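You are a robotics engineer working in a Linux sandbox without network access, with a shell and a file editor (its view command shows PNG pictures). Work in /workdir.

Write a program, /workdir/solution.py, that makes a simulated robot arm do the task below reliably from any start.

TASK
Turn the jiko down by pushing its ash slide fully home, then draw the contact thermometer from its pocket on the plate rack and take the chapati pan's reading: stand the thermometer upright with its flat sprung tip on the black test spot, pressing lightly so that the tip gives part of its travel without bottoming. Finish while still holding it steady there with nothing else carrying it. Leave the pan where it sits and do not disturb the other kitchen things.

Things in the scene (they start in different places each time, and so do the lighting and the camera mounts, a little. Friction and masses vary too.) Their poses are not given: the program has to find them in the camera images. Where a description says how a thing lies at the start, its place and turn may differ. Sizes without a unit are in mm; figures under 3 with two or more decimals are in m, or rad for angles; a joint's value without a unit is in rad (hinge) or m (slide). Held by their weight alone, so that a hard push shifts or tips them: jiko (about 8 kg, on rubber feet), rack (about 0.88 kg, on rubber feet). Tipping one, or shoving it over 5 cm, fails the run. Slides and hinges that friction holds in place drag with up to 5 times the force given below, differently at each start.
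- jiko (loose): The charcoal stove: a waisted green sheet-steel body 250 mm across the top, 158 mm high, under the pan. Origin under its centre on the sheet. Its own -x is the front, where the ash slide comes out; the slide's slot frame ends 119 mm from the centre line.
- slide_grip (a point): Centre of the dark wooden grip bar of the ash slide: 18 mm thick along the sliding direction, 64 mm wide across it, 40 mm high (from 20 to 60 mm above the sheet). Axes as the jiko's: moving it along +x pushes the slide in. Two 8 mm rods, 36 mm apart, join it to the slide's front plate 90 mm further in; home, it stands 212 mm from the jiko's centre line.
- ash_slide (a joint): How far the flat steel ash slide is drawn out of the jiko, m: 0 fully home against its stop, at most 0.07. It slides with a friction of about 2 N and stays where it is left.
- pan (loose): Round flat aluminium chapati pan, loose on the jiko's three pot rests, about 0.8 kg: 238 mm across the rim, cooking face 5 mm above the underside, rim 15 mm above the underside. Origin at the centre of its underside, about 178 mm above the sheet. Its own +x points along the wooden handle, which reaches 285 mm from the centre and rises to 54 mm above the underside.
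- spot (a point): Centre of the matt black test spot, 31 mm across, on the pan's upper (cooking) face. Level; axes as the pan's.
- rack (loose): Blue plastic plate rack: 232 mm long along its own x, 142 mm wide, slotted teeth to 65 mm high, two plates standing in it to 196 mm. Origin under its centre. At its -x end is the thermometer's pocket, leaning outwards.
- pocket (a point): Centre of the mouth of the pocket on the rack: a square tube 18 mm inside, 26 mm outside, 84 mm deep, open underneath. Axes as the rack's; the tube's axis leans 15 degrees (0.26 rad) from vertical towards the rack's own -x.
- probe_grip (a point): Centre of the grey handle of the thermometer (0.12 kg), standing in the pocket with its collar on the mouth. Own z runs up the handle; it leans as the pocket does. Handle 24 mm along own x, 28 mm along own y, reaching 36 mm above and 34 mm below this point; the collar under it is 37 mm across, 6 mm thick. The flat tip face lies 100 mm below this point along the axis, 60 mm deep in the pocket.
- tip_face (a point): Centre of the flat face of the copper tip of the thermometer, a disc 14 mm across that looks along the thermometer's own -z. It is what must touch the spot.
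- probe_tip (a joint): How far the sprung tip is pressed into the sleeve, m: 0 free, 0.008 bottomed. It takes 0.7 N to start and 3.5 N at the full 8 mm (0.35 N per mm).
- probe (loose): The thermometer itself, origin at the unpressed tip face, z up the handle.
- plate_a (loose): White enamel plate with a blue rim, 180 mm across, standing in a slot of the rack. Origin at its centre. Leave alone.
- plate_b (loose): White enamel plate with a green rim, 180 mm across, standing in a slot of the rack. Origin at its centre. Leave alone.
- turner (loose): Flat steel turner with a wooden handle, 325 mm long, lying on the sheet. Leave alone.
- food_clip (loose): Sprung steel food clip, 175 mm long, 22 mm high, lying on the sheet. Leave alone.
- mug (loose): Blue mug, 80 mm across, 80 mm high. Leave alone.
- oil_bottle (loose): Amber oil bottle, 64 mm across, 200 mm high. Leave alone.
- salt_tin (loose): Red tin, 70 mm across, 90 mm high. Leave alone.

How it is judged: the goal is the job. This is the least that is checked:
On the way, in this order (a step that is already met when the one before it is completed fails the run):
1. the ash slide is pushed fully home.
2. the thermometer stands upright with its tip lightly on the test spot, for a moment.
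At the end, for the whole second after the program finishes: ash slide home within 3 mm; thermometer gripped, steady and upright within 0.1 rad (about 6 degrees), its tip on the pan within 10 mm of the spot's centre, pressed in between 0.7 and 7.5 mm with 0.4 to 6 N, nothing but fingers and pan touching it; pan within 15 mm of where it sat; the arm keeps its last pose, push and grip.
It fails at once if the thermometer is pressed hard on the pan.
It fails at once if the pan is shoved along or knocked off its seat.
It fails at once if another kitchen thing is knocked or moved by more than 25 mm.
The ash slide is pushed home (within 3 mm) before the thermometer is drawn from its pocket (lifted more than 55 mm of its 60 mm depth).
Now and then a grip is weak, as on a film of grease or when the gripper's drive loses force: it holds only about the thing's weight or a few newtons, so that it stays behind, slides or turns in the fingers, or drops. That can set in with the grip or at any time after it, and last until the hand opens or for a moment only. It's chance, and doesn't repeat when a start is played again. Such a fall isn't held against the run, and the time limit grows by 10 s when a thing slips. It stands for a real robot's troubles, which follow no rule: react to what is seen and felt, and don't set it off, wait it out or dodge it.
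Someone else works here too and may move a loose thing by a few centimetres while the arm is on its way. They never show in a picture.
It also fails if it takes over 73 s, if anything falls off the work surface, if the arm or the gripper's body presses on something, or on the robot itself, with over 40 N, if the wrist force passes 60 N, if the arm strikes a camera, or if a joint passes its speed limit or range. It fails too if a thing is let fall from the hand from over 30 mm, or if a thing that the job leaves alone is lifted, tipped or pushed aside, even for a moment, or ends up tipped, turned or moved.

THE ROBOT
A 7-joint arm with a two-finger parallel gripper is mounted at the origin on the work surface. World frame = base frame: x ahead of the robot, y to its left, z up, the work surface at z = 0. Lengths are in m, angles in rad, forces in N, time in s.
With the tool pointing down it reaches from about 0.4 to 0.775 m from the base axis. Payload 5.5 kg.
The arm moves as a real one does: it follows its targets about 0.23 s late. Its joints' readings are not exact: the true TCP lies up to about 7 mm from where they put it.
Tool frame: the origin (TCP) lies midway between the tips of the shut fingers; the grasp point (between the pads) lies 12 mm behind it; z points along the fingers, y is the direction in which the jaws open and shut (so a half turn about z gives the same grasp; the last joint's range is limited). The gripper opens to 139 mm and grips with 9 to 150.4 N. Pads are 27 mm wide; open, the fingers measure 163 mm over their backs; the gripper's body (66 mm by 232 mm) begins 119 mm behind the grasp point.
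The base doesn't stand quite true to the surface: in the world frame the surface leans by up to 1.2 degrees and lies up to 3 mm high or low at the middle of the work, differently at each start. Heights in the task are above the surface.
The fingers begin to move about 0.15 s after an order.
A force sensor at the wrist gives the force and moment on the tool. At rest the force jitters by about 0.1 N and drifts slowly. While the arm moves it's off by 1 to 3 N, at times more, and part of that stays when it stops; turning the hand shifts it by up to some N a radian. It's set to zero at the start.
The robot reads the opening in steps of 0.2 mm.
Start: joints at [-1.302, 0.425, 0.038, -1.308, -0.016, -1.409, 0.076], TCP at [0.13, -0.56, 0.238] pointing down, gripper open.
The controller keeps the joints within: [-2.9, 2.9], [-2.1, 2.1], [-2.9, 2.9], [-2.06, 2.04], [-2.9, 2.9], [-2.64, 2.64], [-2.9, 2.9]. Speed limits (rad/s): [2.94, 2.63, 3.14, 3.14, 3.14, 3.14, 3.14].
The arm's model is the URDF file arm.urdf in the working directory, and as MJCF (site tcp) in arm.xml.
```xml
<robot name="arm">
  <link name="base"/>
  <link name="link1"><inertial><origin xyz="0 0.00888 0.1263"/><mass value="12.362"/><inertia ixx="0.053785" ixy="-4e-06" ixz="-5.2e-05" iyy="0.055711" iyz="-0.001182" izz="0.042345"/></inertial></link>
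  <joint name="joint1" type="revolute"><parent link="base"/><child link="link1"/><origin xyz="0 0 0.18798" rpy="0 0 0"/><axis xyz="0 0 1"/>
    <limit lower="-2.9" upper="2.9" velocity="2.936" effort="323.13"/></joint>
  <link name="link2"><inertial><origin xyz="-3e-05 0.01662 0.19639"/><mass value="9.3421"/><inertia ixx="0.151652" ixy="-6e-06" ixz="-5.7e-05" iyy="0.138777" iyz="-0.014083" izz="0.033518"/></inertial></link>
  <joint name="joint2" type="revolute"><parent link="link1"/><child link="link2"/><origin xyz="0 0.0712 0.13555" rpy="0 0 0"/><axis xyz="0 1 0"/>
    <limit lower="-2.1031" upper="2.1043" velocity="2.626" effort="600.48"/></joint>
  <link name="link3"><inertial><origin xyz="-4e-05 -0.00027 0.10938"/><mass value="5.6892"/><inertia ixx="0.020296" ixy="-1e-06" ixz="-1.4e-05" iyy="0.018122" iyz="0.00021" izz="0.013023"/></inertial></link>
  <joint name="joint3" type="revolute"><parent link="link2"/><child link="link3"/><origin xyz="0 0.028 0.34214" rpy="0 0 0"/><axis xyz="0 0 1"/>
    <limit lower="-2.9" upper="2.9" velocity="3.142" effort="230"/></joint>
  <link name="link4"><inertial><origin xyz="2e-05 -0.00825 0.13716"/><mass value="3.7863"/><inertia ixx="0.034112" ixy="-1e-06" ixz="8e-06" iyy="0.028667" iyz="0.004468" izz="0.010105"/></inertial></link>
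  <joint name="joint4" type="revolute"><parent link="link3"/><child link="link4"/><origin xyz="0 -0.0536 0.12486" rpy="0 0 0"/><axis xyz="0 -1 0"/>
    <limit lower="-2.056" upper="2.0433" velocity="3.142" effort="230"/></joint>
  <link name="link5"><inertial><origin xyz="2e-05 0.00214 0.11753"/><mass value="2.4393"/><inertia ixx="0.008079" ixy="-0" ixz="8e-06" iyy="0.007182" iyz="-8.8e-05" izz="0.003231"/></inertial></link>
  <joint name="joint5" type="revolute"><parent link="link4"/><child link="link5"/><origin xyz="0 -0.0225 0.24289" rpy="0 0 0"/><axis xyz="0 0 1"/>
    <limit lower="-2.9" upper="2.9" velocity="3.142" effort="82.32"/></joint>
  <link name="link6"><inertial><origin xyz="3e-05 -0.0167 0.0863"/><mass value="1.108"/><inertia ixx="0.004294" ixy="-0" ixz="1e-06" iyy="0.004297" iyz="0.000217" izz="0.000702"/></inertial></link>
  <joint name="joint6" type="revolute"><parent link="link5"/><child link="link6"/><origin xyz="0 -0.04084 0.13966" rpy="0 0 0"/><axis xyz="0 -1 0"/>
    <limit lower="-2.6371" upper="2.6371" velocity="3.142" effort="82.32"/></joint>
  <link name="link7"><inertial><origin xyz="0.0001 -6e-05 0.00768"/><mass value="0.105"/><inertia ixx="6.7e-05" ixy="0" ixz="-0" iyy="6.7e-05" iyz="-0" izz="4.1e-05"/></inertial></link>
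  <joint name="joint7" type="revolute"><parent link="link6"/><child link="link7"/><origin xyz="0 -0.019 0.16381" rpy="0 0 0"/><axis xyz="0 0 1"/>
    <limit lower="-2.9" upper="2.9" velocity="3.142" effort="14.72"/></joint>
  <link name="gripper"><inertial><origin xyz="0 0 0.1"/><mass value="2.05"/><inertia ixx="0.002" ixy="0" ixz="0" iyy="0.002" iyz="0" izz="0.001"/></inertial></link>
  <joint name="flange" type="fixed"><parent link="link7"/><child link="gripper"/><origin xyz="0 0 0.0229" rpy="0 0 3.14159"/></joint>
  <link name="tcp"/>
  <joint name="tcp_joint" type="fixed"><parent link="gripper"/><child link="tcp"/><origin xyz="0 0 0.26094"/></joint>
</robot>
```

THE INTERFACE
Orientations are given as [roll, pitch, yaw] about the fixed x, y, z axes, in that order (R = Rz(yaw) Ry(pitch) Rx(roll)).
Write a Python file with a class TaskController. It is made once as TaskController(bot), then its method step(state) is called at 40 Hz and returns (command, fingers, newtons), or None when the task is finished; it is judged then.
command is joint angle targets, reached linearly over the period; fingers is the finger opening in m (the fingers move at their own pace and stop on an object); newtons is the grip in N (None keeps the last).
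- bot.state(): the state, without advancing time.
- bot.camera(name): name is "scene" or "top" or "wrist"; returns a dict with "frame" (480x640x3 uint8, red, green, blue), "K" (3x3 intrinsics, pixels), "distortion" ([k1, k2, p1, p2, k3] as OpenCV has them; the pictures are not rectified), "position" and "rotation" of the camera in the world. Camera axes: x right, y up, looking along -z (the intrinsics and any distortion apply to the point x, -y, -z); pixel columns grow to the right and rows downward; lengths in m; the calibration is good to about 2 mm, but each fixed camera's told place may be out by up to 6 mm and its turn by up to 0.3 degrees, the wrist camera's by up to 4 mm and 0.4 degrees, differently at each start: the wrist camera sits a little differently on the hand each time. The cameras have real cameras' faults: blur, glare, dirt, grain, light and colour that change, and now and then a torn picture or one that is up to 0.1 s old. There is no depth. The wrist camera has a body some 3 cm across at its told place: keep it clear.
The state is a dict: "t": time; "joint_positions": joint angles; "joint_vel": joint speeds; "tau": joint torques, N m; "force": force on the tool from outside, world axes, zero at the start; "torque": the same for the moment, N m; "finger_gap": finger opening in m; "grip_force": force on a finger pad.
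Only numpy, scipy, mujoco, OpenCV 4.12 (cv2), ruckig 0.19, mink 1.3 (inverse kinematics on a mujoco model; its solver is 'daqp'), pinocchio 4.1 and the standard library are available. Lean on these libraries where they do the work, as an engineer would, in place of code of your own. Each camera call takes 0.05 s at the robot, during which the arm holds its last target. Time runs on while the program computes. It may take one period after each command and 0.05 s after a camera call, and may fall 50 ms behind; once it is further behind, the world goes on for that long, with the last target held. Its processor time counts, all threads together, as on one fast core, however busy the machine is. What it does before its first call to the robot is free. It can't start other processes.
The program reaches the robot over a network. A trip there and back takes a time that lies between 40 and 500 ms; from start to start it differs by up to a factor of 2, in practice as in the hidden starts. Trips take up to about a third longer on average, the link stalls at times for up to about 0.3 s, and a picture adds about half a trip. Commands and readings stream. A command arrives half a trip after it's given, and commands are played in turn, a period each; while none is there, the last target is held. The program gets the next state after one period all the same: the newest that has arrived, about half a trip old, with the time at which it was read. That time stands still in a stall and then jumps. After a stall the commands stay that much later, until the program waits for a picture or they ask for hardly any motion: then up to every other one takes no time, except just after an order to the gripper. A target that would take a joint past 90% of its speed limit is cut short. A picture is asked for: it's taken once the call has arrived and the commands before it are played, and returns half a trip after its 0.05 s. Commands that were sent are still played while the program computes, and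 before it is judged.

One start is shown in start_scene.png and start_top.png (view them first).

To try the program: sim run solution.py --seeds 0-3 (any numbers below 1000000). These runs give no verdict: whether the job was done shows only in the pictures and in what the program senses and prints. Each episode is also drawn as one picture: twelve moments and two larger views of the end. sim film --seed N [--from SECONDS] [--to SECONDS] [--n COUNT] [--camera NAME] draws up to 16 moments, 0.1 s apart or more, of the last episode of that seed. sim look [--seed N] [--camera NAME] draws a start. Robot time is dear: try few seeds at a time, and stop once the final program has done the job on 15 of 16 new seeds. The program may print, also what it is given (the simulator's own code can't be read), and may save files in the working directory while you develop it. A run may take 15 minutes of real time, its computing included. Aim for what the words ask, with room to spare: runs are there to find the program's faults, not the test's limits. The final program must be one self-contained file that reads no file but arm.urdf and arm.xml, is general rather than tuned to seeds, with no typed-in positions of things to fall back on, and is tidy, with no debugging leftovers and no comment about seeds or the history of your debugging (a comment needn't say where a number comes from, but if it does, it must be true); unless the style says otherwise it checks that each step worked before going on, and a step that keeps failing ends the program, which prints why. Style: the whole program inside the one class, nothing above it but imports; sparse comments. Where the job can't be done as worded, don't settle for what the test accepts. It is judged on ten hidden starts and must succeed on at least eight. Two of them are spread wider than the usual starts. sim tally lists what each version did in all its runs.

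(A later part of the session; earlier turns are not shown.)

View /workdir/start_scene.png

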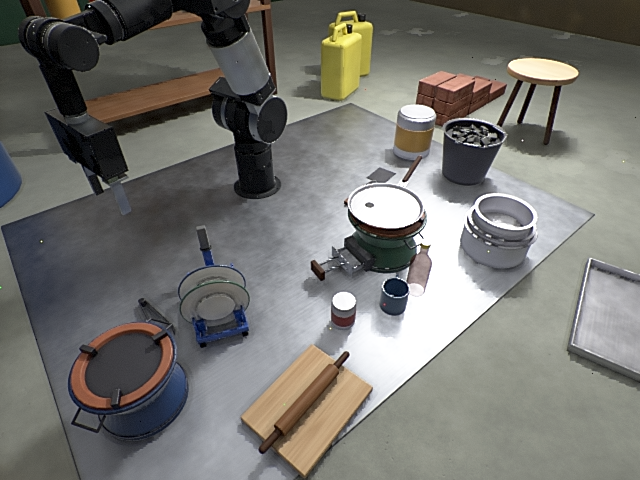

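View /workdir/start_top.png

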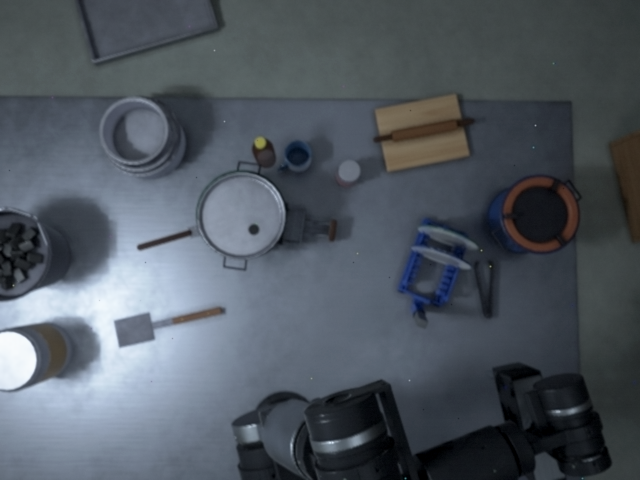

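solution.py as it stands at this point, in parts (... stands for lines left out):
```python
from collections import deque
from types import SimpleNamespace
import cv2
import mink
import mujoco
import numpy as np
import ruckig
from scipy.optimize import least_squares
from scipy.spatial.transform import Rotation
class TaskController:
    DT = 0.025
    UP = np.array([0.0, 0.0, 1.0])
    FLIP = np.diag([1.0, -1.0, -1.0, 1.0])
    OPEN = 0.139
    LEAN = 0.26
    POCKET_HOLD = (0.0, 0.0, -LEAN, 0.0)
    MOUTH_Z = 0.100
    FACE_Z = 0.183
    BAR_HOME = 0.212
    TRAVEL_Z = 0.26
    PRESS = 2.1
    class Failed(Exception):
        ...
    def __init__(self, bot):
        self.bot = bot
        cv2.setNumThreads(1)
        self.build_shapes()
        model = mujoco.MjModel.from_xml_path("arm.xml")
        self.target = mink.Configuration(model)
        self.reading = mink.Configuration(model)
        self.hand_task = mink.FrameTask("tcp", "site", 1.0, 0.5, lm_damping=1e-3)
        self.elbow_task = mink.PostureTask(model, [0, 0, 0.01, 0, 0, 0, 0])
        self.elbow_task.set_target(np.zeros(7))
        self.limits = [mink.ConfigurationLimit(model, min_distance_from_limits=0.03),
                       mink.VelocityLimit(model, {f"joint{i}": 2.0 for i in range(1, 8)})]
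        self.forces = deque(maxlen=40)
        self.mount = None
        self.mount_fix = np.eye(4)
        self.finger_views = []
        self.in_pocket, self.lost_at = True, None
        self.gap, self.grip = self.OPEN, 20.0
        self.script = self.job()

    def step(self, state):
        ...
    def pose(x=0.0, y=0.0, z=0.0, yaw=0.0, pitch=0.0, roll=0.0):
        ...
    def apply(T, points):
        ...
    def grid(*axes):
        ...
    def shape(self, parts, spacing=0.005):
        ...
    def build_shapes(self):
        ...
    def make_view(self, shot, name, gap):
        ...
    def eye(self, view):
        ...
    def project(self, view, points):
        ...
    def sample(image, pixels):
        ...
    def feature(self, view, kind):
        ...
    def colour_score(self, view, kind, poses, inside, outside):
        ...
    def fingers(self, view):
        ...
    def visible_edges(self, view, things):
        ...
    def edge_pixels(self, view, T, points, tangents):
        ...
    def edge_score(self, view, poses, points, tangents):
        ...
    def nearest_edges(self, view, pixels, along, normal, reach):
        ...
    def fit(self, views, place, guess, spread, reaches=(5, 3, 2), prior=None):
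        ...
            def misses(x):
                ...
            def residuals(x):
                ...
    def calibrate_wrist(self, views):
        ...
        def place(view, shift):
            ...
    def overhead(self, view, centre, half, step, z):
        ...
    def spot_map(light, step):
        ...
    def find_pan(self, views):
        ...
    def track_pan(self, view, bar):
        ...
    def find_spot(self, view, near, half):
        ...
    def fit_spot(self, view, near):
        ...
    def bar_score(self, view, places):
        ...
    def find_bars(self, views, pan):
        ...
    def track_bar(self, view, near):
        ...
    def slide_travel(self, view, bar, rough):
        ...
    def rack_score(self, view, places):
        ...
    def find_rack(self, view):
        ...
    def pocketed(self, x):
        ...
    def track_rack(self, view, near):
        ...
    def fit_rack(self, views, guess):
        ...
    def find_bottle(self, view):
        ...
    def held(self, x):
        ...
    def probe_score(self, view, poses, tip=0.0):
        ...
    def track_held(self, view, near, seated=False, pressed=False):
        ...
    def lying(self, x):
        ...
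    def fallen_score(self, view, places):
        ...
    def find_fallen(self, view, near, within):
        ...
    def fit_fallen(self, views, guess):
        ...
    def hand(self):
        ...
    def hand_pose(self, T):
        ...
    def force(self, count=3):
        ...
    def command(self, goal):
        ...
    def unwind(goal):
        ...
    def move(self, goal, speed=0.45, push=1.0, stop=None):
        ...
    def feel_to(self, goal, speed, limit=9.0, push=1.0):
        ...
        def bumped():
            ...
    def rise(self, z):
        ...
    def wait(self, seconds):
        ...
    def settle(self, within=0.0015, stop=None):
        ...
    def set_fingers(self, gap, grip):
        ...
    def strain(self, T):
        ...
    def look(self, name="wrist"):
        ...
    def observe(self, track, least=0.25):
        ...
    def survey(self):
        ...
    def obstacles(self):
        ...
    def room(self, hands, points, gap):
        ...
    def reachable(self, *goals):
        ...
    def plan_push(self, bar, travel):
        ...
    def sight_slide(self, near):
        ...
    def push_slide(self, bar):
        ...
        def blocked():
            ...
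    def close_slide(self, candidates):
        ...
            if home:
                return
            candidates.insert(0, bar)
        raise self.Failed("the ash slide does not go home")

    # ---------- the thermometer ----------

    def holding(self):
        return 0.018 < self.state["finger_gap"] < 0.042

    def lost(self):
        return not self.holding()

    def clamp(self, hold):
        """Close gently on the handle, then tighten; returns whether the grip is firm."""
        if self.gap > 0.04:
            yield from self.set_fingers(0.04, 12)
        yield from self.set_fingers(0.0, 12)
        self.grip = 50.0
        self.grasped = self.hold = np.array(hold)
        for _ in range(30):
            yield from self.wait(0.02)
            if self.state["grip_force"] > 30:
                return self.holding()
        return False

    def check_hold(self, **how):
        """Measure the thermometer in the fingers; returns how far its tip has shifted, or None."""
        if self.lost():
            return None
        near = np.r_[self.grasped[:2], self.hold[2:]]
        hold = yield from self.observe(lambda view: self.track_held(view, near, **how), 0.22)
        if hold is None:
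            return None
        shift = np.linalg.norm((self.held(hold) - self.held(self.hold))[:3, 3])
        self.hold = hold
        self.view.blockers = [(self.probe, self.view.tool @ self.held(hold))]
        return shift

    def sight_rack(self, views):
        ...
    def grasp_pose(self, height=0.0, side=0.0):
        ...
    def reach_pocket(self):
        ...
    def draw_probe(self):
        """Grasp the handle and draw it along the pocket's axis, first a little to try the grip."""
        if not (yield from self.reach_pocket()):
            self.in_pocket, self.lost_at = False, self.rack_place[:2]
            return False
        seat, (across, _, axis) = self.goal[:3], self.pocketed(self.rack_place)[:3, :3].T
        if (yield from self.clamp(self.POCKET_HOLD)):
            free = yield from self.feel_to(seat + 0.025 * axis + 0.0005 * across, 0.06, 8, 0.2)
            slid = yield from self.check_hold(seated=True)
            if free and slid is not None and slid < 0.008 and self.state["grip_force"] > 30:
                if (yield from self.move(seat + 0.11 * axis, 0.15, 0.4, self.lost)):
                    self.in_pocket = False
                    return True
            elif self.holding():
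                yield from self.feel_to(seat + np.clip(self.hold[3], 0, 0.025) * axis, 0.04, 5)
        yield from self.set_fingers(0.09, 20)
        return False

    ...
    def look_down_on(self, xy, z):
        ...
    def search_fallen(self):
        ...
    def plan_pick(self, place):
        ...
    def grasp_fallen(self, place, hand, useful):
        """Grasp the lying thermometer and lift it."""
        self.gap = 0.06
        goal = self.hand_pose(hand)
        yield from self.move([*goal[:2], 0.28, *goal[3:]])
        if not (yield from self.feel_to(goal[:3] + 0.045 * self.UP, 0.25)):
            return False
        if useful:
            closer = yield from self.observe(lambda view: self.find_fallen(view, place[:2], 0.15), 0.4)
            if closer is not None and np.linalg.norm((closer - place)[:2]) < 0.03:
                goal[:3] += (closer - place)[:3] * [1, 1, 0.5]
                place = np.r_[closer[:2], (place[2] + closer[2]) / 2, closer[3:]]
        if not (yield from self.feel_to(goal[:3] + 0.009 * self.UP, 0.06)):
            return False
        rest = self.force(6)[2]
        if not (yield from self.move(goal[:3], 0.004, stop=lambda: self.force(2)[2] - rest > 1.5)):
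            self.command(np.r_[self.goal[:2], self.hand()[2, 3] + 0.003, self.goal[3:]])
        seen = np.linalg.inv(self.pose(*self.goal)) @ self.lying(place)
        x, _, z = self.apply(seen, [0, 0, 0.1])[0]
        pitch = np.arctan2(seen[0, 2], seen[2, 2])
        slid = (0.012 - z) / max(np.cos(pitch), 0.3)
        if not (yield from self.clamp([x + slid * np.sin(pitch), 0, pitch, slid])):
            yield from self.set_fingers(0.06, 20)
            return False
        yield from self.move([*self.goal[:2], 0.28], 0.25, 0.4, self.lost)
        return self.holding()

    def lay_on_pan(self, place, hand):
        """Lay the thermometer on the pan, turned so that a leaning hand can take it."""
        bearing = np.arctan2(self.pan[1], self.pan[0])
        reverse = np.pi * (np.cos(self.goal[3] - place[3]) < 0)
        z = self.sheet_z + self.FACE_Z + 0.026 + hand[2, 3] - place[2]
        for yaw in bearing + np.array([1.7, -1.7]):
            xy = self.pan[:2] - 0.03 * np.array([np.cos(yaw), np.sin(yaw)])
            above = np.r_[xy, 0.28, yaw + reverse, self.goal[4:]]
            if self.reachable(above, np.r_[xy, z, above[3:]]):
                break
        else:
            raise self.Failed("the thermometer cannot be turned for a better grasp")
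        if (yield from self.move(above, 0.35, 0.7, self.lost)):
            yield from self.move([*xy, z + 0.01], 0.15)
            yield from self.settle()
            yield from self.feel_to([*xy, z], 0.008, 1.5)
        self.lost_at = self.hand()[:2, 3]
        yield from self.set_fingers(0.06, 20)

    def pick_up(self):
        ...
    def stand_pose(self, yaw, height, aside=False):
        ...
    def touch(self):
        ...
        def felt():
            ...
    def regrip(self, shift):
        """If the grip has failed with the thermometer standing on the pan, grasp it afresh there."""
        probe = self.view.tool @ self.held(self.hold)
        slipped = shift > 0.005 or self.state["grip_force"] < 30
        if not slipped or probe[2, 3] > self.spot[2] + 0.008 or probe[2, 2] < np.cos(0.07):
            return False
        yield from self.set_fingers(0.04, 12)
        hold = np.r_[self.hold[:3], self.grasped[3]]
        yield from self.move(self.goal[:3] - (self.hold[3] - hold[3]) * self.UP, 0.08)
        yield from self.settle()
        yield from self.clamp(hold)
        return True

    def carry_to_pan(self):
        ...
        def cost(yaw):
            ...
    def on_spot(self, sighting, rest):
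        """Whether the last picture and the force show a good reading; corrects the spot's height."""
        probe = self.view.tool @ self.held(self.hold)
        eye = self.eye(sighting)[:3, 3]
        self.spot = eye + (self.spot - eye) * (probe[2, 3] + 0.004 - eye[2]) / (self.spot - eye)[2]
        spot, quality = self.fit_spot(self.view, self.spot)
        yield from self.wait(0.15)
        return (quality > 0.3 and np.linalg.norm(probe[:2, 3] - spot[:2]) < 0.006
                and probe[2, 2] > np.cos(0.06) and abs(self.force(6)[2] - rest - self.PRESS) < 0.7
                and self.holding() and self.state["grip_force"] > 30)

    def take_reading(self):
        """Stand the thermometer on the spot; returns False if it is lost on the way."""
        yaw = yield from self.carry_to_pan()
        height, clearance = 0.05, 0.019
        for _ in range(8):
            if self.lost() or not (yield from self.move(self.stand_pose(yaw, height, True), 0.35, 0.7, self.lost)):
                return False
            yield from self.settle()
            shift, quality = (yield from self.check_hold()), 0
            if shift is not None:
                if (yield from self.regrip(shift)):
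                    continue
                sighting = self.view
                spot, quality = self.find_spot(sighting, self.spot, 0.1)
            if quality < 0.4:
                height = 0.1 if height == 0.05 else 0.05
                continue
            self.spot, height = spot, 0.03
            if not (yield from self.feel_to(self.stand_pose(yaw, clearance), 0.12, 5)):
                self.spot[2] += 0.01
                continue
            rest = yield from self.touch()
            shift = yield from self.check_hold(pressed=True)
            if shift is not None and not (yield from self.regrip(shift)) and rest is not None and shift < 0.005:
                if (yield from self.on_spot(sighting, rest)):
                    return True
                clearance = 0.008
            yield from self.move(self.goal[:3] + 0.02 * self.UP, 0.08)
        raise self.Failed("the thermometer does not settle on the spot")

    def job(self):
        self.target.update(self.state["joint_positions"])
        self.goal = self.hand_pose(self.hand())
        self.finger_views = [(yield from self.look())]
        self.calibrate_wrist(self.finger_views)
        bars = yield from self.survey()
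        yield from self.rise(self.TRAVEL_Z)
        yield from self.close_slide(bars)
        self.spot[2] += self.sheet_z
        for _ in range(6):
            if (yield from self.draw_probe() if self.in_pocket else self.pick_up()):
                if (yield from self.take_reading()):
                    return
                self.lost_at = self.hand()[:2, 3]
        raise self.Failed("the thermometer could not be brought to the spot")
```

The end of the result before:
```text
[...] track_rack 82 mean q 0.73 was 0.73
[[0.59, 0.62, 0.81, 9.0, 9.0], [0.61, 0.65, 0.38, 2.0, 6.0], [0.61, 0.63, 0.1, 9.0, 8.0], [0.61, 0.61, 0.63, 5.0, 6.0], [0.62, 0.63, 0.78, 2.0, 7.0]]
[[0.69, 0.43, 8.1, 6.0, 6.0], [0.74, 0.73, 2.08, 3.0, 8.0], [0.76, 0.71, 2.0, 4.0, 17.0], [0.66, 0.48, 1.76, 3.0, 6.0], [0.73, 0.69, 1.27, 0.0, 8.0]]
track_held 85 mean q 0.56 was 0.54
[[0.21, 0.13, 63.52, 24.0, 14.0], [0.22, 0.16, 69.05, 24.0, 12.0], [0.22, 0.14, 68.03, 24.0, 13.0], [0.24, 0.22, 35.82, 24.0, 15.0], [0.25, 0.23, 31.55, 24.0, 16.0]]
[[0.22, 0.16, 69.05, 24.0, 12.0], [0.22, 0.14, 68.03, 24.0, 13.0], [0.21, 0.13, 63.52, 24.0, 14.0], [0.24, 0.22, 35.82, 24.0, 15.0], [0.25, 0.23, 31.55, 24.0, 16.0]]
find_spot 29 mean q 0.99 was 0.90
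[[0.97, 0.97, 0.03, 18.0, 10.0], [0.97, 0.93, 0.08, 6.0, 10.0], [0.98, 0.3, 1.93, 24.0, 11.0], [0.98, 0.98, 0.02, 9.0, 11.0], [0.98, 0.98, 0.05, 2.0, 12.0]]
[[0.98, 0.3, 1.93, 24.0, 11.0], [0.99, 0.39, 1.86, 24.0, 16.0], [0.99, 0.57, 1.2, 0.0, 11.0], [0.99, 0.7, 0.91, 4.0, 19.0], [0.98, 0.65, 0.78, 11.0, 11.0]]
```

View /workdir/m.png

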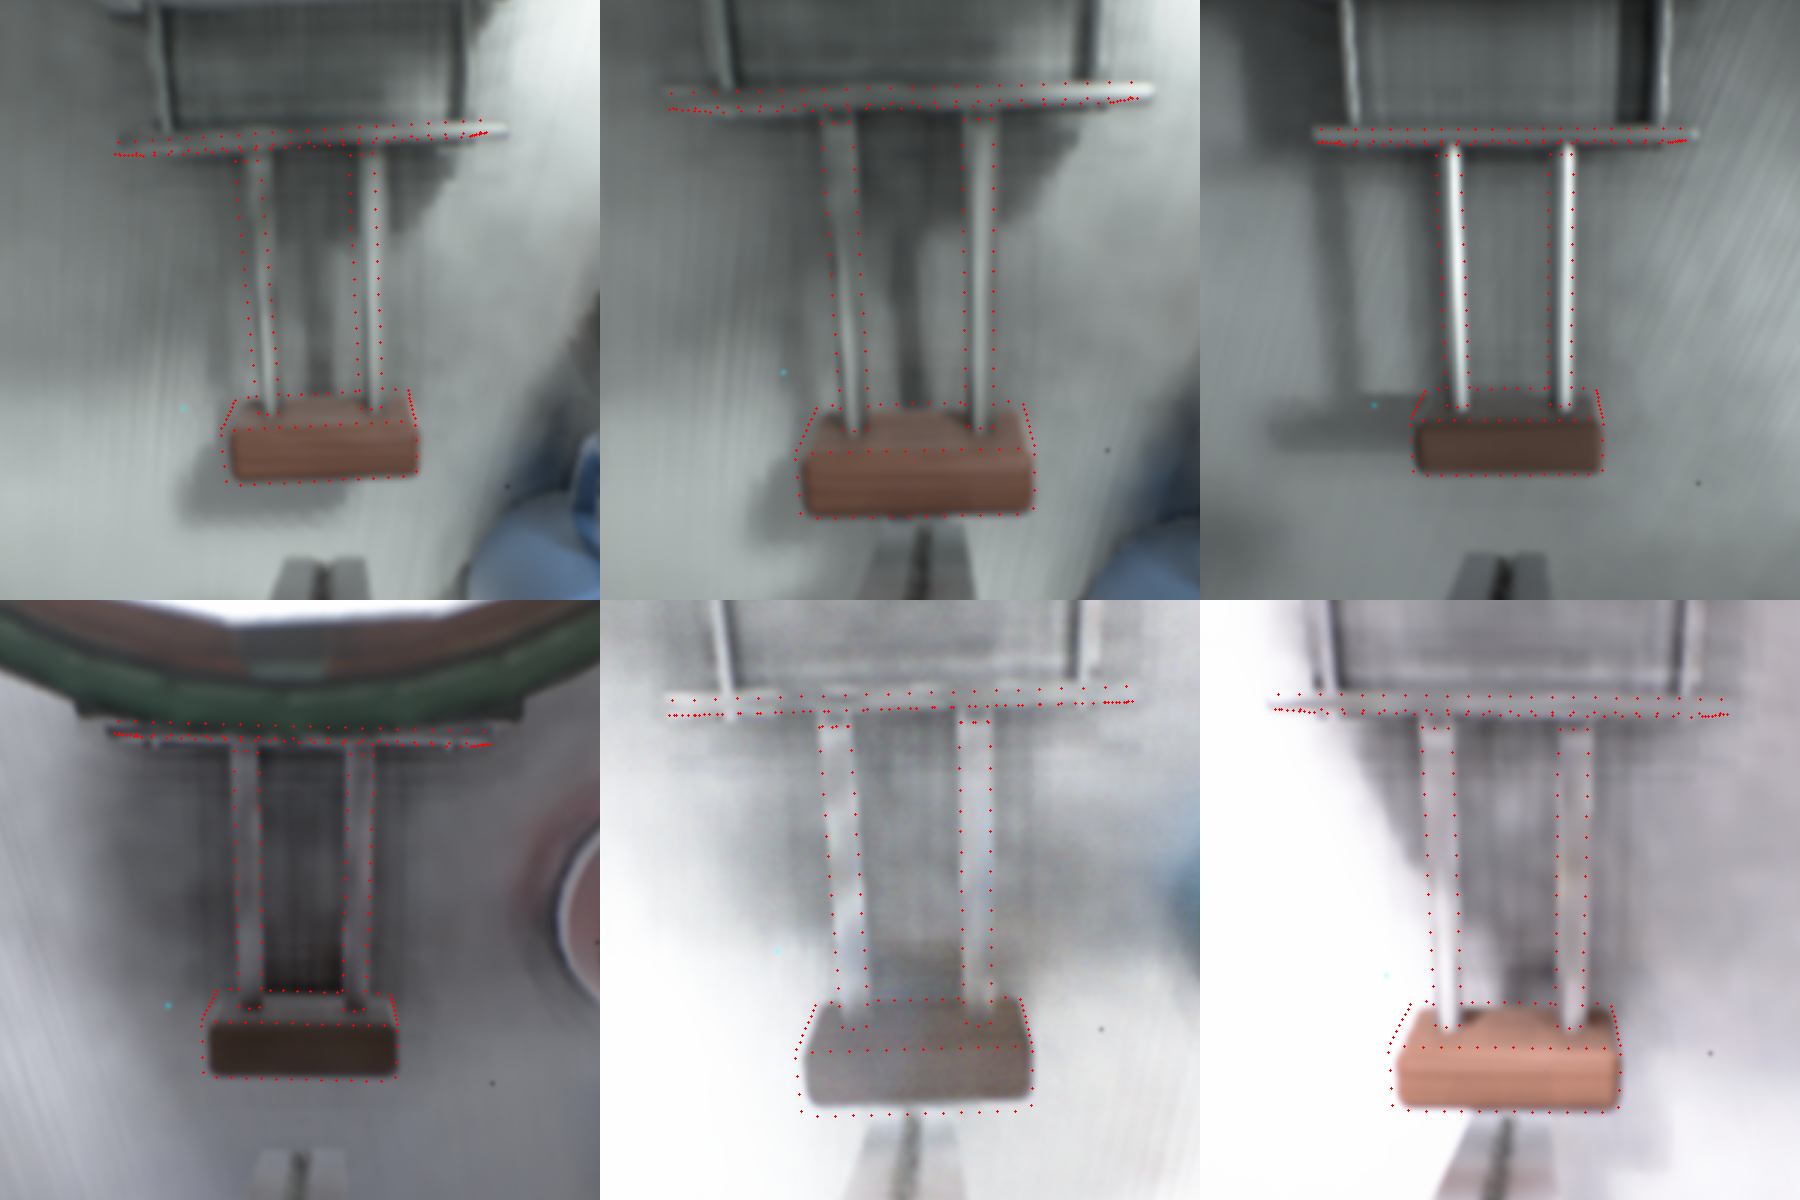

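```bash
cd /workdir; python3 - <<'E'
s=open('act.txt').read()
s=s.replace("**how), 0.22)","**how), 0.26)").replace("            if quality < 0.4:","            if quality < 0.55:")
s=s.replace('''        return (quality > 0.3 and np.linalg.norm(probe[:2, 3] - spot[:2]) < 0.006
                and probe[2, 2] > np.cos(0.06) and abs(self.force(6)[2] - rest - self.PRESS) < 0.7
                and self.holding() and self.state["grip_force"] > 30)
''','''        miss = np.linalg.norm(probe[:2, 3] - spot[:2])
        tilt = np.arccos(min(probe[2, 2], 1))
        press = self.force(6)[2] - rest
        good = quality > 0.45 and miss < 0.006 and tilt < 0.06 and abs(press - self.PRESS) < 0.7 and self.firm()
        if good:
            print(f"Reading: tip {1000 * miss:.1f} mm from the spot's centre, tilt {tilt:.3f} rad, {press:.1f} N")
        return good
''')
s=s.replace('''    def holding(self):
        return 0.018 < self.state["finger_gap"] < 0.042

    def lost(self):
        return not self.holding()
''','''    def lost(self):
        return not 0.018 < self.state["finger_gap"] < 0.042

    def firm(self):
        return not self.lost() and self.state["grip_force"] > 30
''')
s=s.replace('''            if self.state["grip_force"] > 30:
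                return self.holding()
''','''            if self.firm():
                return True
''').replace('slid < 0.008 and self.state["grip_force"] > 30','slid < 0.008 and self.firm()').replace("elif self.holding():","elif not self.lost():").replace("return self.holding()","return not self.lost()").replace('shift > 0.005 or self.state["grip_force"] < 30','shift > 0.005 or not self.firm()')
s=s.replace('''            elif not self.lost():
                yield from self.feel_to(seat + np.clip(self.hold[3], 0, 0.025) * axis, 0.04, 5)
''','''            elif not self.lost():
                yield from self.feel_to(seat + np.clip(self.hold[3], 0, 0.025) * axis, 0.04, 5)
        print("The grip on the thermometer failed at its pocket")
''').replace('''        yield from self.set_fingers(0.04, 12)
        hold''','''        print("The thermometer slipped on the pan")
        yield from self.set_fingers(0.04, 12)
        hold''').replace('''                self.lost_at = self.hand()[:2, 3]
        raise''','''                print("The thermometer fell from the hand")
                self.lost_at = self.hand()[:2, 3]
        raise''')
open('act.txt','w').write(s)
h=open('head.txt').read()
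h=h.replace('''        self.mount = None
        self.mount_fix = np.eye(4)
        self.finger_views = []
        self.in_pocket, self.lost_at = True, None
''','''        self.state = self.goal = self.view = self.mount = None
        self.mount_fix = np.eye(4)
        self.finger_views = []
        self.pan = self.spot = self.rack_place = self.bottle = self.sheet_z = self.slide_yaw = None
        self.grasped = self.hold = self.lost_at = None
        self.in_pocket = True
''')
open('head.txt','w').write(h)
E
cat head.txt vis.txt act.txt > solution.py; awk 'length>112{print FILENAME": "FNR": "length}' solution.py; wc -l solution.py; sed -n 1,75p solution.py; sed -n '/---- moving/,$p' solution.py | head -300
```

```bash
cd /workdir; sed -n '/def sight_rack/,$p' solution.py
```

```text
solution.py: 468: 114
solution.py: 473: 115
solution.py: 507: 118
solution.py: 1068: 115
solution.py: 1086: 114
solution.py: 1095: 115
1139 solution.py
from collections import deque
from types import SimpleNamespace

import cv2
import mink
import mujoco
import numpy as np
import ruckig
from scipy.optimize import least_squares
from scipy.spatial.transform import Rotation


class TaskController:
    DT = 0.025
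    UP = np.array([0.0, 0.0, 1.0])
    FLIP = np.diag([1.0, -1.0, -1.0, 1.0])
    OPEN = 0.139
    LEAN = 0.26
    POCKET_HOLD = (0.0, 0.0, -LEAN, 0.0)
    MOUTH_Z = 0.100
    FACE_Z = 0.183
    BAR_HOME = 0.212
    TRAVEL_Z = 0.26
    PRESS = 2.1

    class Failed(Exception):
        pass

    def __init__(self, bot):
        self.bot = bot
        cv2.setNumThreads(1)
        self.build_shapes()
        model = mujoco.MjModel.from_xml_path("arm.xml")
        model.jnt_range[3, 1] = -0.3  # keeps the elbow off its straight singularity
        self.target = mink.Configuration(model)
        self.reading = mink.Configuration(model)
        self.hand_task = mink.FrameTask("tcp", "site", 1.0, 0.5, lm_damping=1.0)
        self.elbow_task = mink.PostureTask(model, [0, 0, 0.01, 0, 0, 0, 0])
        self.elbow_task.set_target(np.zeros(7))
        self.limits = [mink.ConfigurationLimit(model, min_distance_from_limits=0.03),
                       mink.VelocityLimit(model, {f"joint{i}": 2.0 for i in range(1, 8)})]
        self.forces = deque(maxlen=40)
        self.state = self.goal = self.view = self.mount = None
        self.mount_fix = np.eye(4)
        self.finger_views = []
        self.pan = self.spot = self.rack_place = self.bottle = self.sheet_z = self.slide_yaw = None
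        self.grasped = self.hold = self.lost_at = None
        self.in_pocket = True
        self.gap, self.grip = self.OPEN, 20.0
        self.script = self.job()

    def step(self, state):
        if not self.forces or state["t"] > self.state["t"]:
            self.forces.append(np.array(state["force"]))
        self.state = state
        try:
            next(self.script)
        except StopIteration:
            return None
        except self.Failed as reason:
            print(f"Stopped at {state['t']:.1f} s: {reason}")
            return None
        return self.target.q.copy(), self.gap, self.grip

    # ---------- geometry ----------

    @staticmethod
    def pose(x=0.0, y=0.0, z=0.0, yaw=0.0, pitch=0.0, roll=0.0):
        """One 4x4 pose, or a stack of them if any argument is an array."""
        values = np.stack(np.broadcast_arrays(x, y, z, yaw, pitch, roll), -1).astype(float)
        T = np.zeros(values.shape[:-1] + (4, 4))
        T[..., :3, :3] = Rotation.from_euler("ZYX", values[..., 3:]).as_matrix()
        T[..., :3, 3] = values[..., :3]
        T[..., 3, 3] = 1
        return T
    # ---------- moving ----------
    # A hand pose is (x, y, z, yaw, pitch, roll), with no pitch or roll when pointing down.

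    def hand(self):
        self.reading.update(self.state["joint_positions"])
        return self.reading.get_transform_frame_to_world("tcp", "site").as_matrix()

    def hand_pose(self, T):
        return np.r_[T[:3, 3], Rotation.from_matrix((T @ self.FLIP)[:3, :3]).as_euler("ZYX")]

    def force(self, count=3):
        return np.mean(list(self.forces)[-count:], 0)

    def command(self, goal):
        self.goal = goal
        self.hand_task.set_target(mink.SE3.from_matrix(self.pose(*goal) @ self.FLIP))
        velocity = mink.solve_ik(self.target, [self.hand_task, self.elbow_task], self.DT, "daqp",
                                 1e-6, limits=self.limits)
        self.target.integrate_inplace(velocity, self.DT)

    @staticmethod
    def unwind(goal):
        """The same pose with its yaw within half a turn of the arm's bearing."""
        bearing = np.arctan2(goal[1], goal[0])
        return np.r_[goal[:3], bearing + (goal[3] - bearing + np.pi) % (2 * np.pi) - np.pi, goal[4:]]

    def move(self, goal, speed=0.45, push=1.0, stop=None):
        """Straight to a hand pose or position; returns False if stop() cut the move short."""
        start, goal = self.goal, self.unwind(np.r_[goal, self.goal[len(goal):]])
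        length = max(np.linalg.norm((goal - start)[:3]), 0.25 * np.linalg.norm((goal - start)[3:]), 1e-5)
        order, path = ruckig.InputParameter(1), ruckig.Trajectory(1)
        order.target_position = [length]
        order.max_velocity, order.max_acceleration, order.max_jerk = [speed], [push], [8 * push]
        ruckig.Ruckig(1).calculate(order, path)
        for t in np.arange(0, path.duration, self.DT) + self.DT:
            self.command(start + (goal - start) * path.at_time(min(t, path.duration))[0][0] / length)
            yield
            if stop and stop():
                return False
        return True

    def feel_to(self, goal, speed, limit=9.0, push=1.0):
        """A move that backs off and returns False if the hand meets something."""
        start, rest = self.goal, self.force(6)

        def bumped():
            return np.linalg.norm(self.force(2) - rest) > limit

        if (yield from self.move(goal, speed, push, bumped)) and (yield from self.settle(stop=bumped)):
            return True
        self.command(np.r_[self.hand()[:3, 3], self.goal[3:]])
        yield from self.move(start, 0.1)
        yield from self.settle()
        return False

    def rise(self, z):
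        yield from self.move([*self.goal[:2], max(z, self.goal[2])])

    def wait(self, seconds):
        end = self.state["t"] + seconds
        while self.state["t"] < end:
            self.command(self.goal)
            yield

    def settle(self, within=0.0015, stop=None):
        for _ in range(60):
            self.command(self.goal)
            yield
            if stop and stop():
                return False
            if np.abs(self.hand() - self.pose(*self.goal) @ self.FLIP)[:3].max() < within:
                break
        return True

    def set_fingers(self, gap, grip):
        self.gap, self.grip = gap, grip
        gaps = deque(maxlen=4)
        yield from self.wait(0.45)
        while len(gaps) < 4 or np.ptp(gaps) > 0.0007:
            yield from self.wait(0.02)
            gaps.append(self.state["finger_gap"])

    def strain(self, T):
        """How far a tool pose lies beyond the arm's comfortable range (0 inside it)."""
        wrist = T[:3, 3] - 0.448 * T[:3, 2]
        stretch = np.linalg.norm(wrist - 0.324 * self.UP)
        twist = np.arccos(np.cos(self.hand_pose(T)[3] - np.arctan2(wrist[1], wrist[0])))
        return max(0.48 - stretch, stretch - 0.81, 0.1 * (twist - 2.5), 0)

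    # ---------- looking ----------

    def look(self, name="wrist"):
        shot = self.bot.camera(name)
        if name == "wrist" and self.mount is None:
            self.mount = np.linalg.inv(self.hand()) @ self.pose(*shot["position"], *shot["rotation"][::-1])
        self.view = self.make_view(shot, name, self.state["finger_gap"])
        yield
        return self.view

    def observe(self, track, least=0.25):
        """Apply track to fresh wrist pictures until one fits; returns the estimate or None."""
        for _ in range(3):
            view = yield from self.look()
            estimate, quality = track(view)
            if quality > least:
                return estimate
        return None

    def survey(self):
        for _ in range(5):
            views = [(yield from self.look("top")), (yield from self.look("scene"))]
            self.pan, pan_score = self.find_pan(views)
            self.rack_place, rack_score = self.find_rack(views[0])
            if pan_score > 0.5 and rack_score > 0.55:
                self.bottle = self.find_bottle(views[0])
                self.spot, seen = self.find_spot(views[0], np.r_[self.pan[:2], self.FACE_Z], 0.09)
                if not seen:
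                    self.spot = np.r_[self.pan[:2], self.FACE_Z]
                return self.find_bars(views, self.pan)
            yield from self.wait(0.3)
        raise self.Failed("the pan or the rack is not to be seen")

    # ---------- keeping clear ----------

    def obstacles(self):
        """Points on the rack, plates, jiko, pan and bottle."""
        turn = np.linspace(0, 2 * np.pi, 24, False)
        circle = np.c_[np.cos(turn), np.sin(turn), 0 * turn]
        rack = [[x, 0, 0.106] + 0.09 * circle[:, ::-1] for x in (0.17, 0.2, 0.23, 0.26)]
        rack += [self.grid(np.arange(0.05, 0.29, 0.02), [-0.07, 0.07], [0.02, 0.07]),
                 self.grid([-0.013, 0.02, 0.05], [-0.013, 0.013], [0.03, 0.065, 0.1])]
        if self.in_pocket:
            rack.append(self.grid([-0.035, -0.005], [-0.015, 0.015], [0.14, 0.16, 0.18]))
        points = [self.apply(self.pose(*self.rack_place[:4]), np.vstack(rack))]
        points += [[*self.pan[:2], z] + r * circle
                   for z, r in ((0.02, 0.115), (0.08, 0.1), (0.13, 0.12), (0.158, 0.13), (0.19, 0.12))]
        if self.bottle is not None:
            points += [[*self.bottle[:2], z] + r * circle[::2]
                       for z, r in ((0.2, 0.016), (0.17, 0.02), (0.14, 0.032), (0.08, 0.032), (0.02, 0.032))]
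        return np.vstack(points)

    def room(self, hands, points, gap):
        """For each hand pose, the distance from the points to the fingers, body, camera and wrist."""
        local = self.apply(np.linalg.inv(hands), points)
        room = np.inf
        for centre, half in (([0, 0, 0.065], [0.014, gap / 2 + 0.012, 0.065]),
                             ([0, 0, 0.196], [0.033, 0.116, 0.065]),
                             ([0.06, 0, 0.25], [0.04, 0.03, 0.025]),
                             ([0, 0, 0.39], [0.07, 0.09, 0.13])):
            outside = np.abs(local - centre) - half
            distance = np.linalg.norm(np.maximum(outside, 0), axis=2) + np.minimum(outside.max(2), 0)
            room = np.minimum(room, distance.min(1))
        return room

    def reachable(self, *goals):
        """Whether the arm can follow straight moves through these hand poses."""
        saved, goal = self.target.q.copy(), self.goal
        start, miss = goal, 0.0
        for end in map(self.unwind, goals):
            for step in np.linspace(start, end, 3 + int(25 * np.abs(end - start).max())):
                self.command(step)
            for _ in range(4):
                self.command(end)
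            start, miss = end, max(miss, np.abs(self.hand_task.compute_error(self.target)).max())
        self.target.update(saved)
        self.goal = goal
        return miss < 0.003

    # ---------- the ash slide ----------

    def plan_push(self, bar, travel):
        """Hand pose behind the bar, in the slide's frame, that keeps clear of tall things."""
        side, yaw, pitch, roll = self.grid([0, -0.012, 0.012], [0, -0.3, 0.3], [0.1, 0.16, 0.22],
                                           [0, -0.15, 0.15, -0.3, 0.3]).T
        options = self.pose(-0.034, side, 0.036, yaw, pitch, roll)
        points = self.obstacles()
        room = np.min([self.room(self.pose(*bar) @ self.pose(ahead) @ options, points, 0)
                       for ahead in np.linspace(0, travel + 0.01, 3)], 0).clip(max=0.035)
        cost = 0.2 * np.abs(side) + 0.015 * (np.abs(yaw) + np.abs(roll) + np.abs(pitch - 0.16)) - room
        return options[cost.argmin()] @ self.FLIP

    def sight_slide(self, near):
        """Look at the slide from above, and again at the things around it; returns the bar or None."""
        ahead = np.array([np.cos(near[3]), np.sin(near[3])])
        yield from self.move([*(near[:2] + 0.02 * ahead), self.TRAVEL_Z, near[3], 0, 0])
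        yield from self.settle()
        bar = yield from self.observe(lambda view: self.track_bar(view, near), 0.3)
        if bar is not None:
            self.pan = self.track_pan(self.view, bar)
            top = yield from self.look("top")
            (rack, score), bottle = self.find_rack(top), self.find_bottle(top)
            self.rack_place = rack if score > 0.8 else self.rack_place
            self.bottle = self.bottle if bottle is None else bottle
        return bar

    def push_slide(self, bar):
        """Come down behind the bar and push; True if a hard stop is felt where home should be."""
        travel = np.linalg.norm(self.pan[:2] - bar[:2]) - self.BAR_HOME
        behind = self.plan_push(bar, travel)
        for height, speed in ((0.055, 0.3), (0.0, 0.08)):
            goal = self.hand_pose(self.pose(z=height) @ self.pose(*bar) @ behind)
            if height:
                yield from self.move([*goal[:2], self.goal[2], *goal[3:]])
            if not (yield from self.feel_to(goal, speed)):
                return False
            was, bar = bar, (yield from self.observe(lambda view: self.track_bar(view, bar), 0.2))
            if bar is None or np.linalg.norm(bar[:2] - was[:2]) > 0.012:
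                return False
            if height:
                travel = self.slide_travel(self.view, bar, travel)
        self.sheet_z, self.slide_yaw = np.clip(bar[2], -0.01, 0.01), bar[3]
        ahead = np.array([np.cos(bar[3]), np.sin(bar[3]), 0])
        home = self.goal[:3] + (travel + 0.009) * ahead
        rest = self.force(6)

        def blocked():
            return (rest - self.force()) @ ahead > 14

        if travel > 0.01:
            yield from self.move(home - 0.016 * ahead, 0.035, stop=blocked)
        yield from self.move(home + 0.03 * ahead, 0.01, stop=blocked)
        end = self.hand()[:3, 3]
        self.command(np.r_[end, self.goal[3:]])
        yield from self.move(end - 0.008 * ahead, 0.1)
        yield from self.wait(0.15)
        peak = np.sort((rest - np.array(self.forces)) @ ahead)[-3]
        return peak > 16 and abs((end - home) @ ahead) < 0.018

    def close_slide(self, candidates):
        self.gap = 0.0
        for _ in range(4):
            bar = None
            while bar is None:
                if not candidates:
                    raise self.Failed("the ash slide is not to be seen")
                bar = yield from self.sight_slide(candidates.pop(0))
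            home = yield from self.push_slide(bar)
            yield from self.rise(self.TRAVEL_Z)
            if home:
                return
            candidates.insert(0, bar)
        raise self.Failed("the ash slide does not go home")

    # ---------- the thermometer ----------

    def lost(self):
        return not 0.018 < self.state["finger_gap"] < 0.042

    def firm(self):
        return not self.lost() and self.state["grip_force"] > 30

    def clamp(self, hold):
        """Close gently on the handle, then tighten; returns whether the grip is firm."""
        if self.gap > 0.04:
            yield from self.set_fingers(0.04, 12)
        yield from self.set_fingers(0.0, 12)
        self.grip = 50.0
        self.grasped = self.hold = np.array(hold)
        for _ in range(30):
            yield from self.wait(0.02)
            if self.firm():
                return True
        return False

    def check_hold(self, **how):
        """Measure the thermometer in the fingers; returns how far its tip has shifted, or None."""
        if self.lost():
            return None
        near = np.r_[self.grasped[:2], self.hold[2:]]
        hold = yield from self.observe(lambda view: self.track_held(view, near, **how), 0.26)
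        if hold is None:
            return None
        shift = np.linalg.norm((self.held(hold) - self.held(self.hold))[:3, 3])
        self.hold = hold
        self.view.blockers = [(self.probe, self.view.tool @ self.held(hold))]
        return shift

    def sight_rack(self, views):
        """Update the rack's place from a new picture and the views before it; returns how far it moved."""
        found = yield from self.observe(lambda view: self.track_rack(view, self.rack_place), 0.33)
        if found is None:
            return None
        if abs(self.view.gap - self.gap) < 0.002:
            self.finger_views = self.finger_views[-2:] + [self.view]
            self.calibrate_wrist(self.finger_views)
        moved = np.linalg.norm(found[:2] - self.rack_place[:2])
        if moved > 0.008:
            views.clear()
        views.append(self.view)
        self.rack_place = self.fit_rack(views[-3:], found)[0]
        return moved

    def grasp_pose(self, height=0.0, side=0.0):
        probe = self.pose(z=height) @ self.pocketed(self.rack_place) @ self.pose(y=side)
        return self.hand_pose(probe @ np.linalg.inv(self.held(self.POCKET_HOLD)))

    def reach_pocket(self):
        """Bring the open fingers around the handle, looking again on the way down."""
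        self.gap = 0.09
        views = []
```

```text
    def sight_rack(self, views):
        """Update the rack's place from a new picture and the views before it; returns how far it moved."""
        found = yield from self.observe(lambda view: self.track_rack(view, self.rack_place), 0.33)
        if found is None:
            return None
        if abs(self.view.gap - self.gap) < 0.002:
            self.finger_views = self.finger_views[-2:] + [self.view]
            self.calibrate_wrist(self.finger_views)
        moved = np.linalg.norm(found[:2] - self.rack_place[:2])
        if moved > 0.008:
            views.clear()
        views.append(self.view)
        self.rack_place = self.fit_rack(views[-3:], found)[0]
        return moved

    def grasp_pose(self, height=0.0, side=0.0):
        probe = self.pose(z=height) @ self.pocketed(self.rack_place) @ self.pose(y=side)
        return self.hand_pose(probe @ np.linalg.inv(self.held(self.POCKET_HOLD)))

    def reach_pocket(self):
        """Bring the open fingers around the handle, looking again on the way down."""
        self.gap = 0.09
        views = []
        if np.linalg.norm(self.grasp_pose()[:3] - self.goal[:3]) > 0.04:
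            yield from self.rise(self.TRAVEL_Z)
            for side in (0, 0.05):
                yield from self.move(self.grasp_pose(0.135, side))
                yield from self.settle()
                if (yield from self.sight_rack(views)) is not None:
                    break
            else:
                return False
        for _ in range(3):
            yield from self.move(self.grasp_pose(0.06))
            yield from self.settle()
            yield from self.sight_rack(views)
            if views and (yield from self.feel_to(self.grasp_pose(), 0.1, 6)):
                moved = yield from self.sight_rack(views)
                if moved is not None and moved < 0.008:
                    yield from self.move(self.grasp_pose(), 0.05)
                    return True
                yield from self.rise(self.goal[2] + 0.06)
        return False

    def draw_probe(self):
        """Grasp the handle and draw it along the pocket's axis, first a little to try the grip."""
        if not (yield from self.reach_pocket()):
            self.in_pocket, self.lost_at = False, self.rack_place[:2]
            return False
        seat, (across, _, axis) = self.goal[:3], self.pocketed(self.rack_place)[:3, :3].T
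        if (yield from self.clamp(self.POCKET_HOLD)):
            free = yield from self.feel_to(seat + 0.025 * axis + 0.0005 * across, 0.06, 8, 0.2)
            slid = yield from self.check_hold(seated=True)
            if free and slid is not None and slid < 0.008 and self.firm():
                if (yield from self.move(seat + 0.11 * axis, 0.15, 0.4, self.lost)):
                    self.in_pocket = False
                    return True
            elif not self.lost():
                yield from self.feel_to(seat + np.clip(self.hold[3], 0, 0.025) * axis, 0.04, 5)
        print("The grip on the thermometer failed at its pocket")
        yield from self.set_fingers(0.09, 20)
        return False

    # ---------- a fallen thermometer ----------

    def look_down_on(self, xy, z):
        bearing = np.arctan2(xy[1], xy[0])
        radius = np.clip(np.linalg.norm(xy) - 0.1, 0.33, 0.62)
        yield from self.move([radius * np.cos(bearing), radius * np.sin(bearing), z, bearing, 0, 0])
        yield from self.settle()
        place, score = self.find_fallen((yield from self.look()), self.lost_at, 0.4)
        return place if score > 0.45 else None

    def search_fallen(self):
        """Look down from places around where it was lost, until two pictures agree."""
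        yield from self.rise(0.28)
        self.gap = 0.0
        for offset in ((0, 0), (-0.05, -0.18), (-0.1, 0.2), (0.2, 0)):
            first = yield from self.look_down_on(self.lost_at + offset, 0.33)
            if first is not None:
                view, middle = self.view, self.apply(self.lying(first), [0, 0, 0.07])[0]
                second = yield from self.look_down_on(middle[:2], self.TRAVEL_Z)
                if second is not None and np.linalg.norm((first - second)[:2]) < 0.02:
                    return self.fit_fallen([view, self.view], second)[0]
        return None

    def plan_pick(self, place):
        """The hand's pose at the lying handle, and whether it leans enough to stand it up after."""
        flip, twist, lean, roll = self.grid([0, np.pi], [0, -0.45, 0.45], np.linspace(-0.75, 0.75, 11),
                                            [0, -0.12, 0.12, -0.25, 0.25]).T
        hands = self.pose(*place[:3], place[3] + twist, 0, roll) @ self.pose(0, 0, 0, flip, -lean)
        # The lowest corner of the fingers stays 6 mm above what the handle lies on.
        hands[:, 2, 3] += np.abs(hands[:, 2, :2]) @ [0.0135, 0.04] - 0.009
        slide = self.grid(np.arange(-0.22, -0.1, 0.015), [-0.03, 0, 0.03], [0.03, 0.06])
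        points = np.r_[self.obstacles(), self.apply(self.pose(*self.pan[:2], 0, self.slide_yaw), slide)]
        points = points[(points[:, 2] > place[2]) & (np.linalg.norm(points - place[:3], axis=1) < 0.5)]
        points = np.r_[points, [[0, 0, 0]]]
        room = np.min([self.room(self.pose(z=z) @ hands, points, 0.06) for z in (0, 0.06)], 0)
        useful = (flip == 0) & (twist == 0) & (lean > 0.55)
        cost = (0.5 * (np.abs(roll) + np.abs(twist)) + np.where(useful, -0.5 - lean, 0.3 * np.abs(lean))
                - 30 * np.minimum(room, 0.025))
        options = (i for i in np.argsort(cost) if room[i] > 0.004 and self.strain(hands[i] @ self.FLIP) < 0.03)
        for i, _ in zip(options, range(20)):
            hand = self.hand_pose(hands[i] @ self.FLIP)
            if self.reachable(np.r_[hand[:2], 0.28, hand[3:]], hand):
                return hands[i] @ self.FLIP, useful[i]
        raise self.Failed("the fallen thermometer lies where the hand cannot take it")

    def grasp_fallen(self, place, hand, useful):
        """Grasp the lying thermometer and lift it."""
        self.gap = 0.06
        goal = self.hand_pose(hand)
        yield from self.move([*goal[:2], 0.28, *goal[3:]])
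        if not (yield from self.feel_to(goal[:3] + 0.045 * self.UP, 0.25)):
            return False
        if useful:
            closer = yield from self.observe(lambda view: self.find_fallen(view, place[:2], 0.15), 0.4)
            if closer is not None and np.linalg.norm((closer - place)[:2]) < 0.03:
                goal[:3] += (closer - place)[:3] * [1, 1, 0.5]
                place = np.r_[closer[:2], (place[2] + closer[2]) / 2, closer[3:]]
        if not (yield from self.feel_to(goal[:3] + 0.009 * self.UP, 0.06)):
            return False
        rest = self.force(6)[2]
        if not (yield from self.move(goal[:3], 0.004, stop=lambda: self.force(2)[2] - rest > 1.5)):
            self.command(np.r_[self.goal[:2], self.hand()[2, 3] + 0.003, self.goal[3:]])
        seen = np.linalg.inv(self.pose(*self.goal)) @ self.lying(place)
        x, _, z = self.apply(seen, [0, 0, 0.1])[0]
        pitch = np.arctan2(seen[0, 2], seen[2, 2])
        slid = (0.012 - z) / max(np.cos(pitch), 0.3)
        if not (yield from self.clamp([x + slid * np.sin(pitch), 0, pitch, slid])):
            yield from self.set_fingers(0.06, 20)
            return False
        yield from self.move([*self.goal[:2], 0.28], 0.25, 0.4, self.lost)
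        return not self.lost()

    def lay_on_pan(self, place, hand):
        """Lay the thermometer on the pan, turned so that a leaning hand can take it."""
        bearing = np.arctan2(self.pan[1], self.pan[0])
        reverse = np.pi * (np.cos(self.goal[3] - place[3]) < 0)
        z = self.sheet_z + self.FACE_Z + 0.026 + hand[2, 3] - place[2]
        for yaw in bearing + np.array([1.7, -1.7]):
            xy = self.pan[:2] - 0.03 * np.array([np.cos(yaw), np.sin(yaw)])
            above = np.r_[xy, 0.28, yaw + reverse, self.goal[4:]]
            if self.reachable(above, np.r_[xy, z, above[3:]]):
                break
        else:
            raise self.Failed("the thermometer cannot be turned for a better grasp")
        if (yield from self.move(above, 0.35, 0.7, self.lost)):
            yield from self.move([*xy, z + 0.01], 0.15)
            yield from self.settle()
            yield from self.feel_to([*xy, z], 0.008, 1.5)
        self.lost_at = self.hand()[:2, 3]
        yield from self.set_fingers(0.06, 20)

    def pick_up(self):
        place = yield from self.search_fallen()
        if place is None:
            self.in_pocket = True
            return False
        self.lost_at = place[:2]
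        hand, useful = self.plan_pick(place)
        gripped = yield from self.grasp_fallen(place, hand, useful)
        if gripped and not useful:
            yield from self.lay_on_pan(place, hand)
        return gripped and useful

    # ---------- the reading ----------

    def stand_pose(self, yaw, height, aside=False):
        """Hand pose that holds the thermometer upright over the spot, or aside so the spot shows."""
        tip = self.pose(*self.spot, yaw) @ self.pose(z=height)
        if aside:
            tips = tip @ self.pose([-0.04, -0.03, -0.03], [0, -0.04, 0.04])
            tip = tips[np.linalg.norm(tips[:, :2, 3] - self.pan[:2], axis=1).argmin()]
        return self.hand_pose(tip @ np.linalg.inv(self.held(self.hold)))

    def touch(self):
        """Lower the tip until its spring is about half pressed; returns the unloaded force or None."""
        yield from self.wait(0.3)
        rest = self.force(12)[2]

        def felt():
            return self.force(4)[2] - rest > 0.85 or self.lost()

        if (yield from self.move(self.goal[:3] - 0.04 * self.UP, 0.006, stop=felt)):
            return None
        yield from self.move([*self.goal[:2], self.hand()[2, 3] - 0.003], 0.02)
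        for _ in range(3):
            yield from self.wait(0.75)
            excess = self.force(10)[2] - rest - self.PRESS
            if self.lost() or excess < 0.4 - self.PRESS:
                break
            if abs(excess) < 0.35:
                return rest
            yield from self.move(self.goal[:3] + np.clip(excess / 350, -0.003, 0.004) * self.UP, 0.015)
        return None

    def regrip(self, shift):
        """If the grip has failed with the thermometer standing on the pan, grasp it afresh there."""
        probe = self.view.tool @ self.held(self.hold)
        slipped = shift > 0.005 or not self.firm()
        if not slipped or probe[2, 3] > self.spot[2] + 0.008 or probe[2, 2] < np.cos(0.07):
            return False
        print("The thermometer slipped on the pan")
        yield from self.set_fingers(0.04, 12)
        hold = np.r_[self.hold[:3], self.grasped[3]]
        yield from self.move(self.goal[:3] - (self.hold[3] - hold[3]) * self.UP, 0.08)
        yield from self.settle()
        yield from self.clamp(hold)
        return True

    def choose_yaw(self, tried):
        """Raise the thermometer and pick a yaw to stand it at, unlike those already tried."""
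        def cost(yaw):
            goal = self.stand_pose(yaw, 0.06)
            return (30 * self.strain(self.pose(*goal) @ self.FLIP) + abs(self.unwind(goal)[3] - self.goal[3])
                    + sum(np.cos(yaw - other) > 0.7 for other in tried) * 2)

        for yaw in sorted(np.linspace(-np.pi, np.pi, 24, False), key=cost):
            goal = self.stand_pose(yaw, 0.05, True)
            raised = np.r_[self.goal[:2], max(goal[2], self.goal[2]), self.goal[3], (self.goal[4:] + goal[4:]) / 2]
            if self.reachable(raised, goal, self.stand_pose(yaw, 0)):
                yield from self.move(raised, stop=self.lost)
                return yaw
        raise self.Failed("the spot is out of reach")

    def on_spot(self, sighting, rest):
        """Whether the last picture and the force show a good reading; corrects the spot's height."""
        probe = self.view.tool @ self.held(self.hold)
        eye = self.eye(sighting)[:3, 3]
        self.spot = eye + (self.spot - eye) * (probe[2, 3] + 0.004 - eye[2]) / (self.spot - eye)[2]
        spot, quality = self.fit_spot(self.view, self.spot)
        yield from self.wait(0.15)
        miss = np.linalg.norm(probe[:2, 3] - spot[:2])
        tilt = np.arccos(min(probe[2, 2], 1))
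        press = self.force(6)[2] - rest
        good = quality > 0.45 and miss < 0.006 and tilt < 0.06 and abs(press - self.PRESS) < 0.7 and self.firm()
        if good:
            print(f"Reading: tip {1000 * miss:.1f} mm from the spot's centre, tilt {tilt:.3f} rad, {press:.1f} N")
        return good

    def take_reading(self):
        """Stand the thermometer on the spot; returns False if it is lost on the way."""
        tried = []
        yaw = yield from self.choose_yaw(tried)
        height, clearance = 0.05, 0.019
        for _ in range(8):
            if self.lost() or not (yield from self.move(self.stand_pose(yaw, height, True), 0.35, 0.7, self.lost)):
                return False
            yield from self.settle()
            shift, quality = (yield from self.check_hold()), 0
            if shift is not None:
                if (yield from self.regrip(shift)):
                    continue
                sighting = self.view
                spot, quality = self.find_spot(sighting, self.spot, 0.1)
            if quality < 0.55:
                tried.append(yaw)
                yaw, height = (yield from self.choose_yaw(tried)), 0.05
                continue
            self.spot, height = spot, 0.03
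            if not (yield from self.feel_to(self.stand_pose(yaw, clearance), 0.12, 5)):
                self.spot[2] += 0.01
                continue
            rest = yield from self.touch()
            shift = yield from self.check_hold(pressed=True)
            if shift is not None and not (yield from self.regrip(shift)) and rest is not None and shift < 0.005:
                if (yield from self.on_spot(sighting, rest)):
                    return True
                clearance, tried = 0.008, tried + [yaw]
            yield from self.move(self.goal[:3] + 0.02 * self.UP, 0.08)
            if rest is not None and (shift is None or tried.count(yaw) > 1):
                tried.append(yaw)
                yaw, clearance = (yield from self.choose_yaw(tried)), 0.019
        raise self.Failed("the thermometer does not settle on the spot")

    def job(self):
        self.target.update(self.state["joint_positions"])
        self.goal = self.hand_pose(self.hand())
        self.finger_views = [(yield from self.look())]
        self.calibrate_wrist(self.finger_views)
        bars = yield from self.survey()
        yield from self.rise(self.TRAVEL_Z)
        yield from self.close_slide(bars)
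        self.spot[2] += self.sheet_z
        for _ in range(6):
            if (yield from self.draw_probe() if self.in_pocket else self.pick_up()):
                if (yield from self.take_reading()):
                    return
                print("The thermometer fell from the hand")
                self.lost_at = self.hand()[:2, 3]
        raise self.Failed("the thermometer could not be brought to the spot")
```

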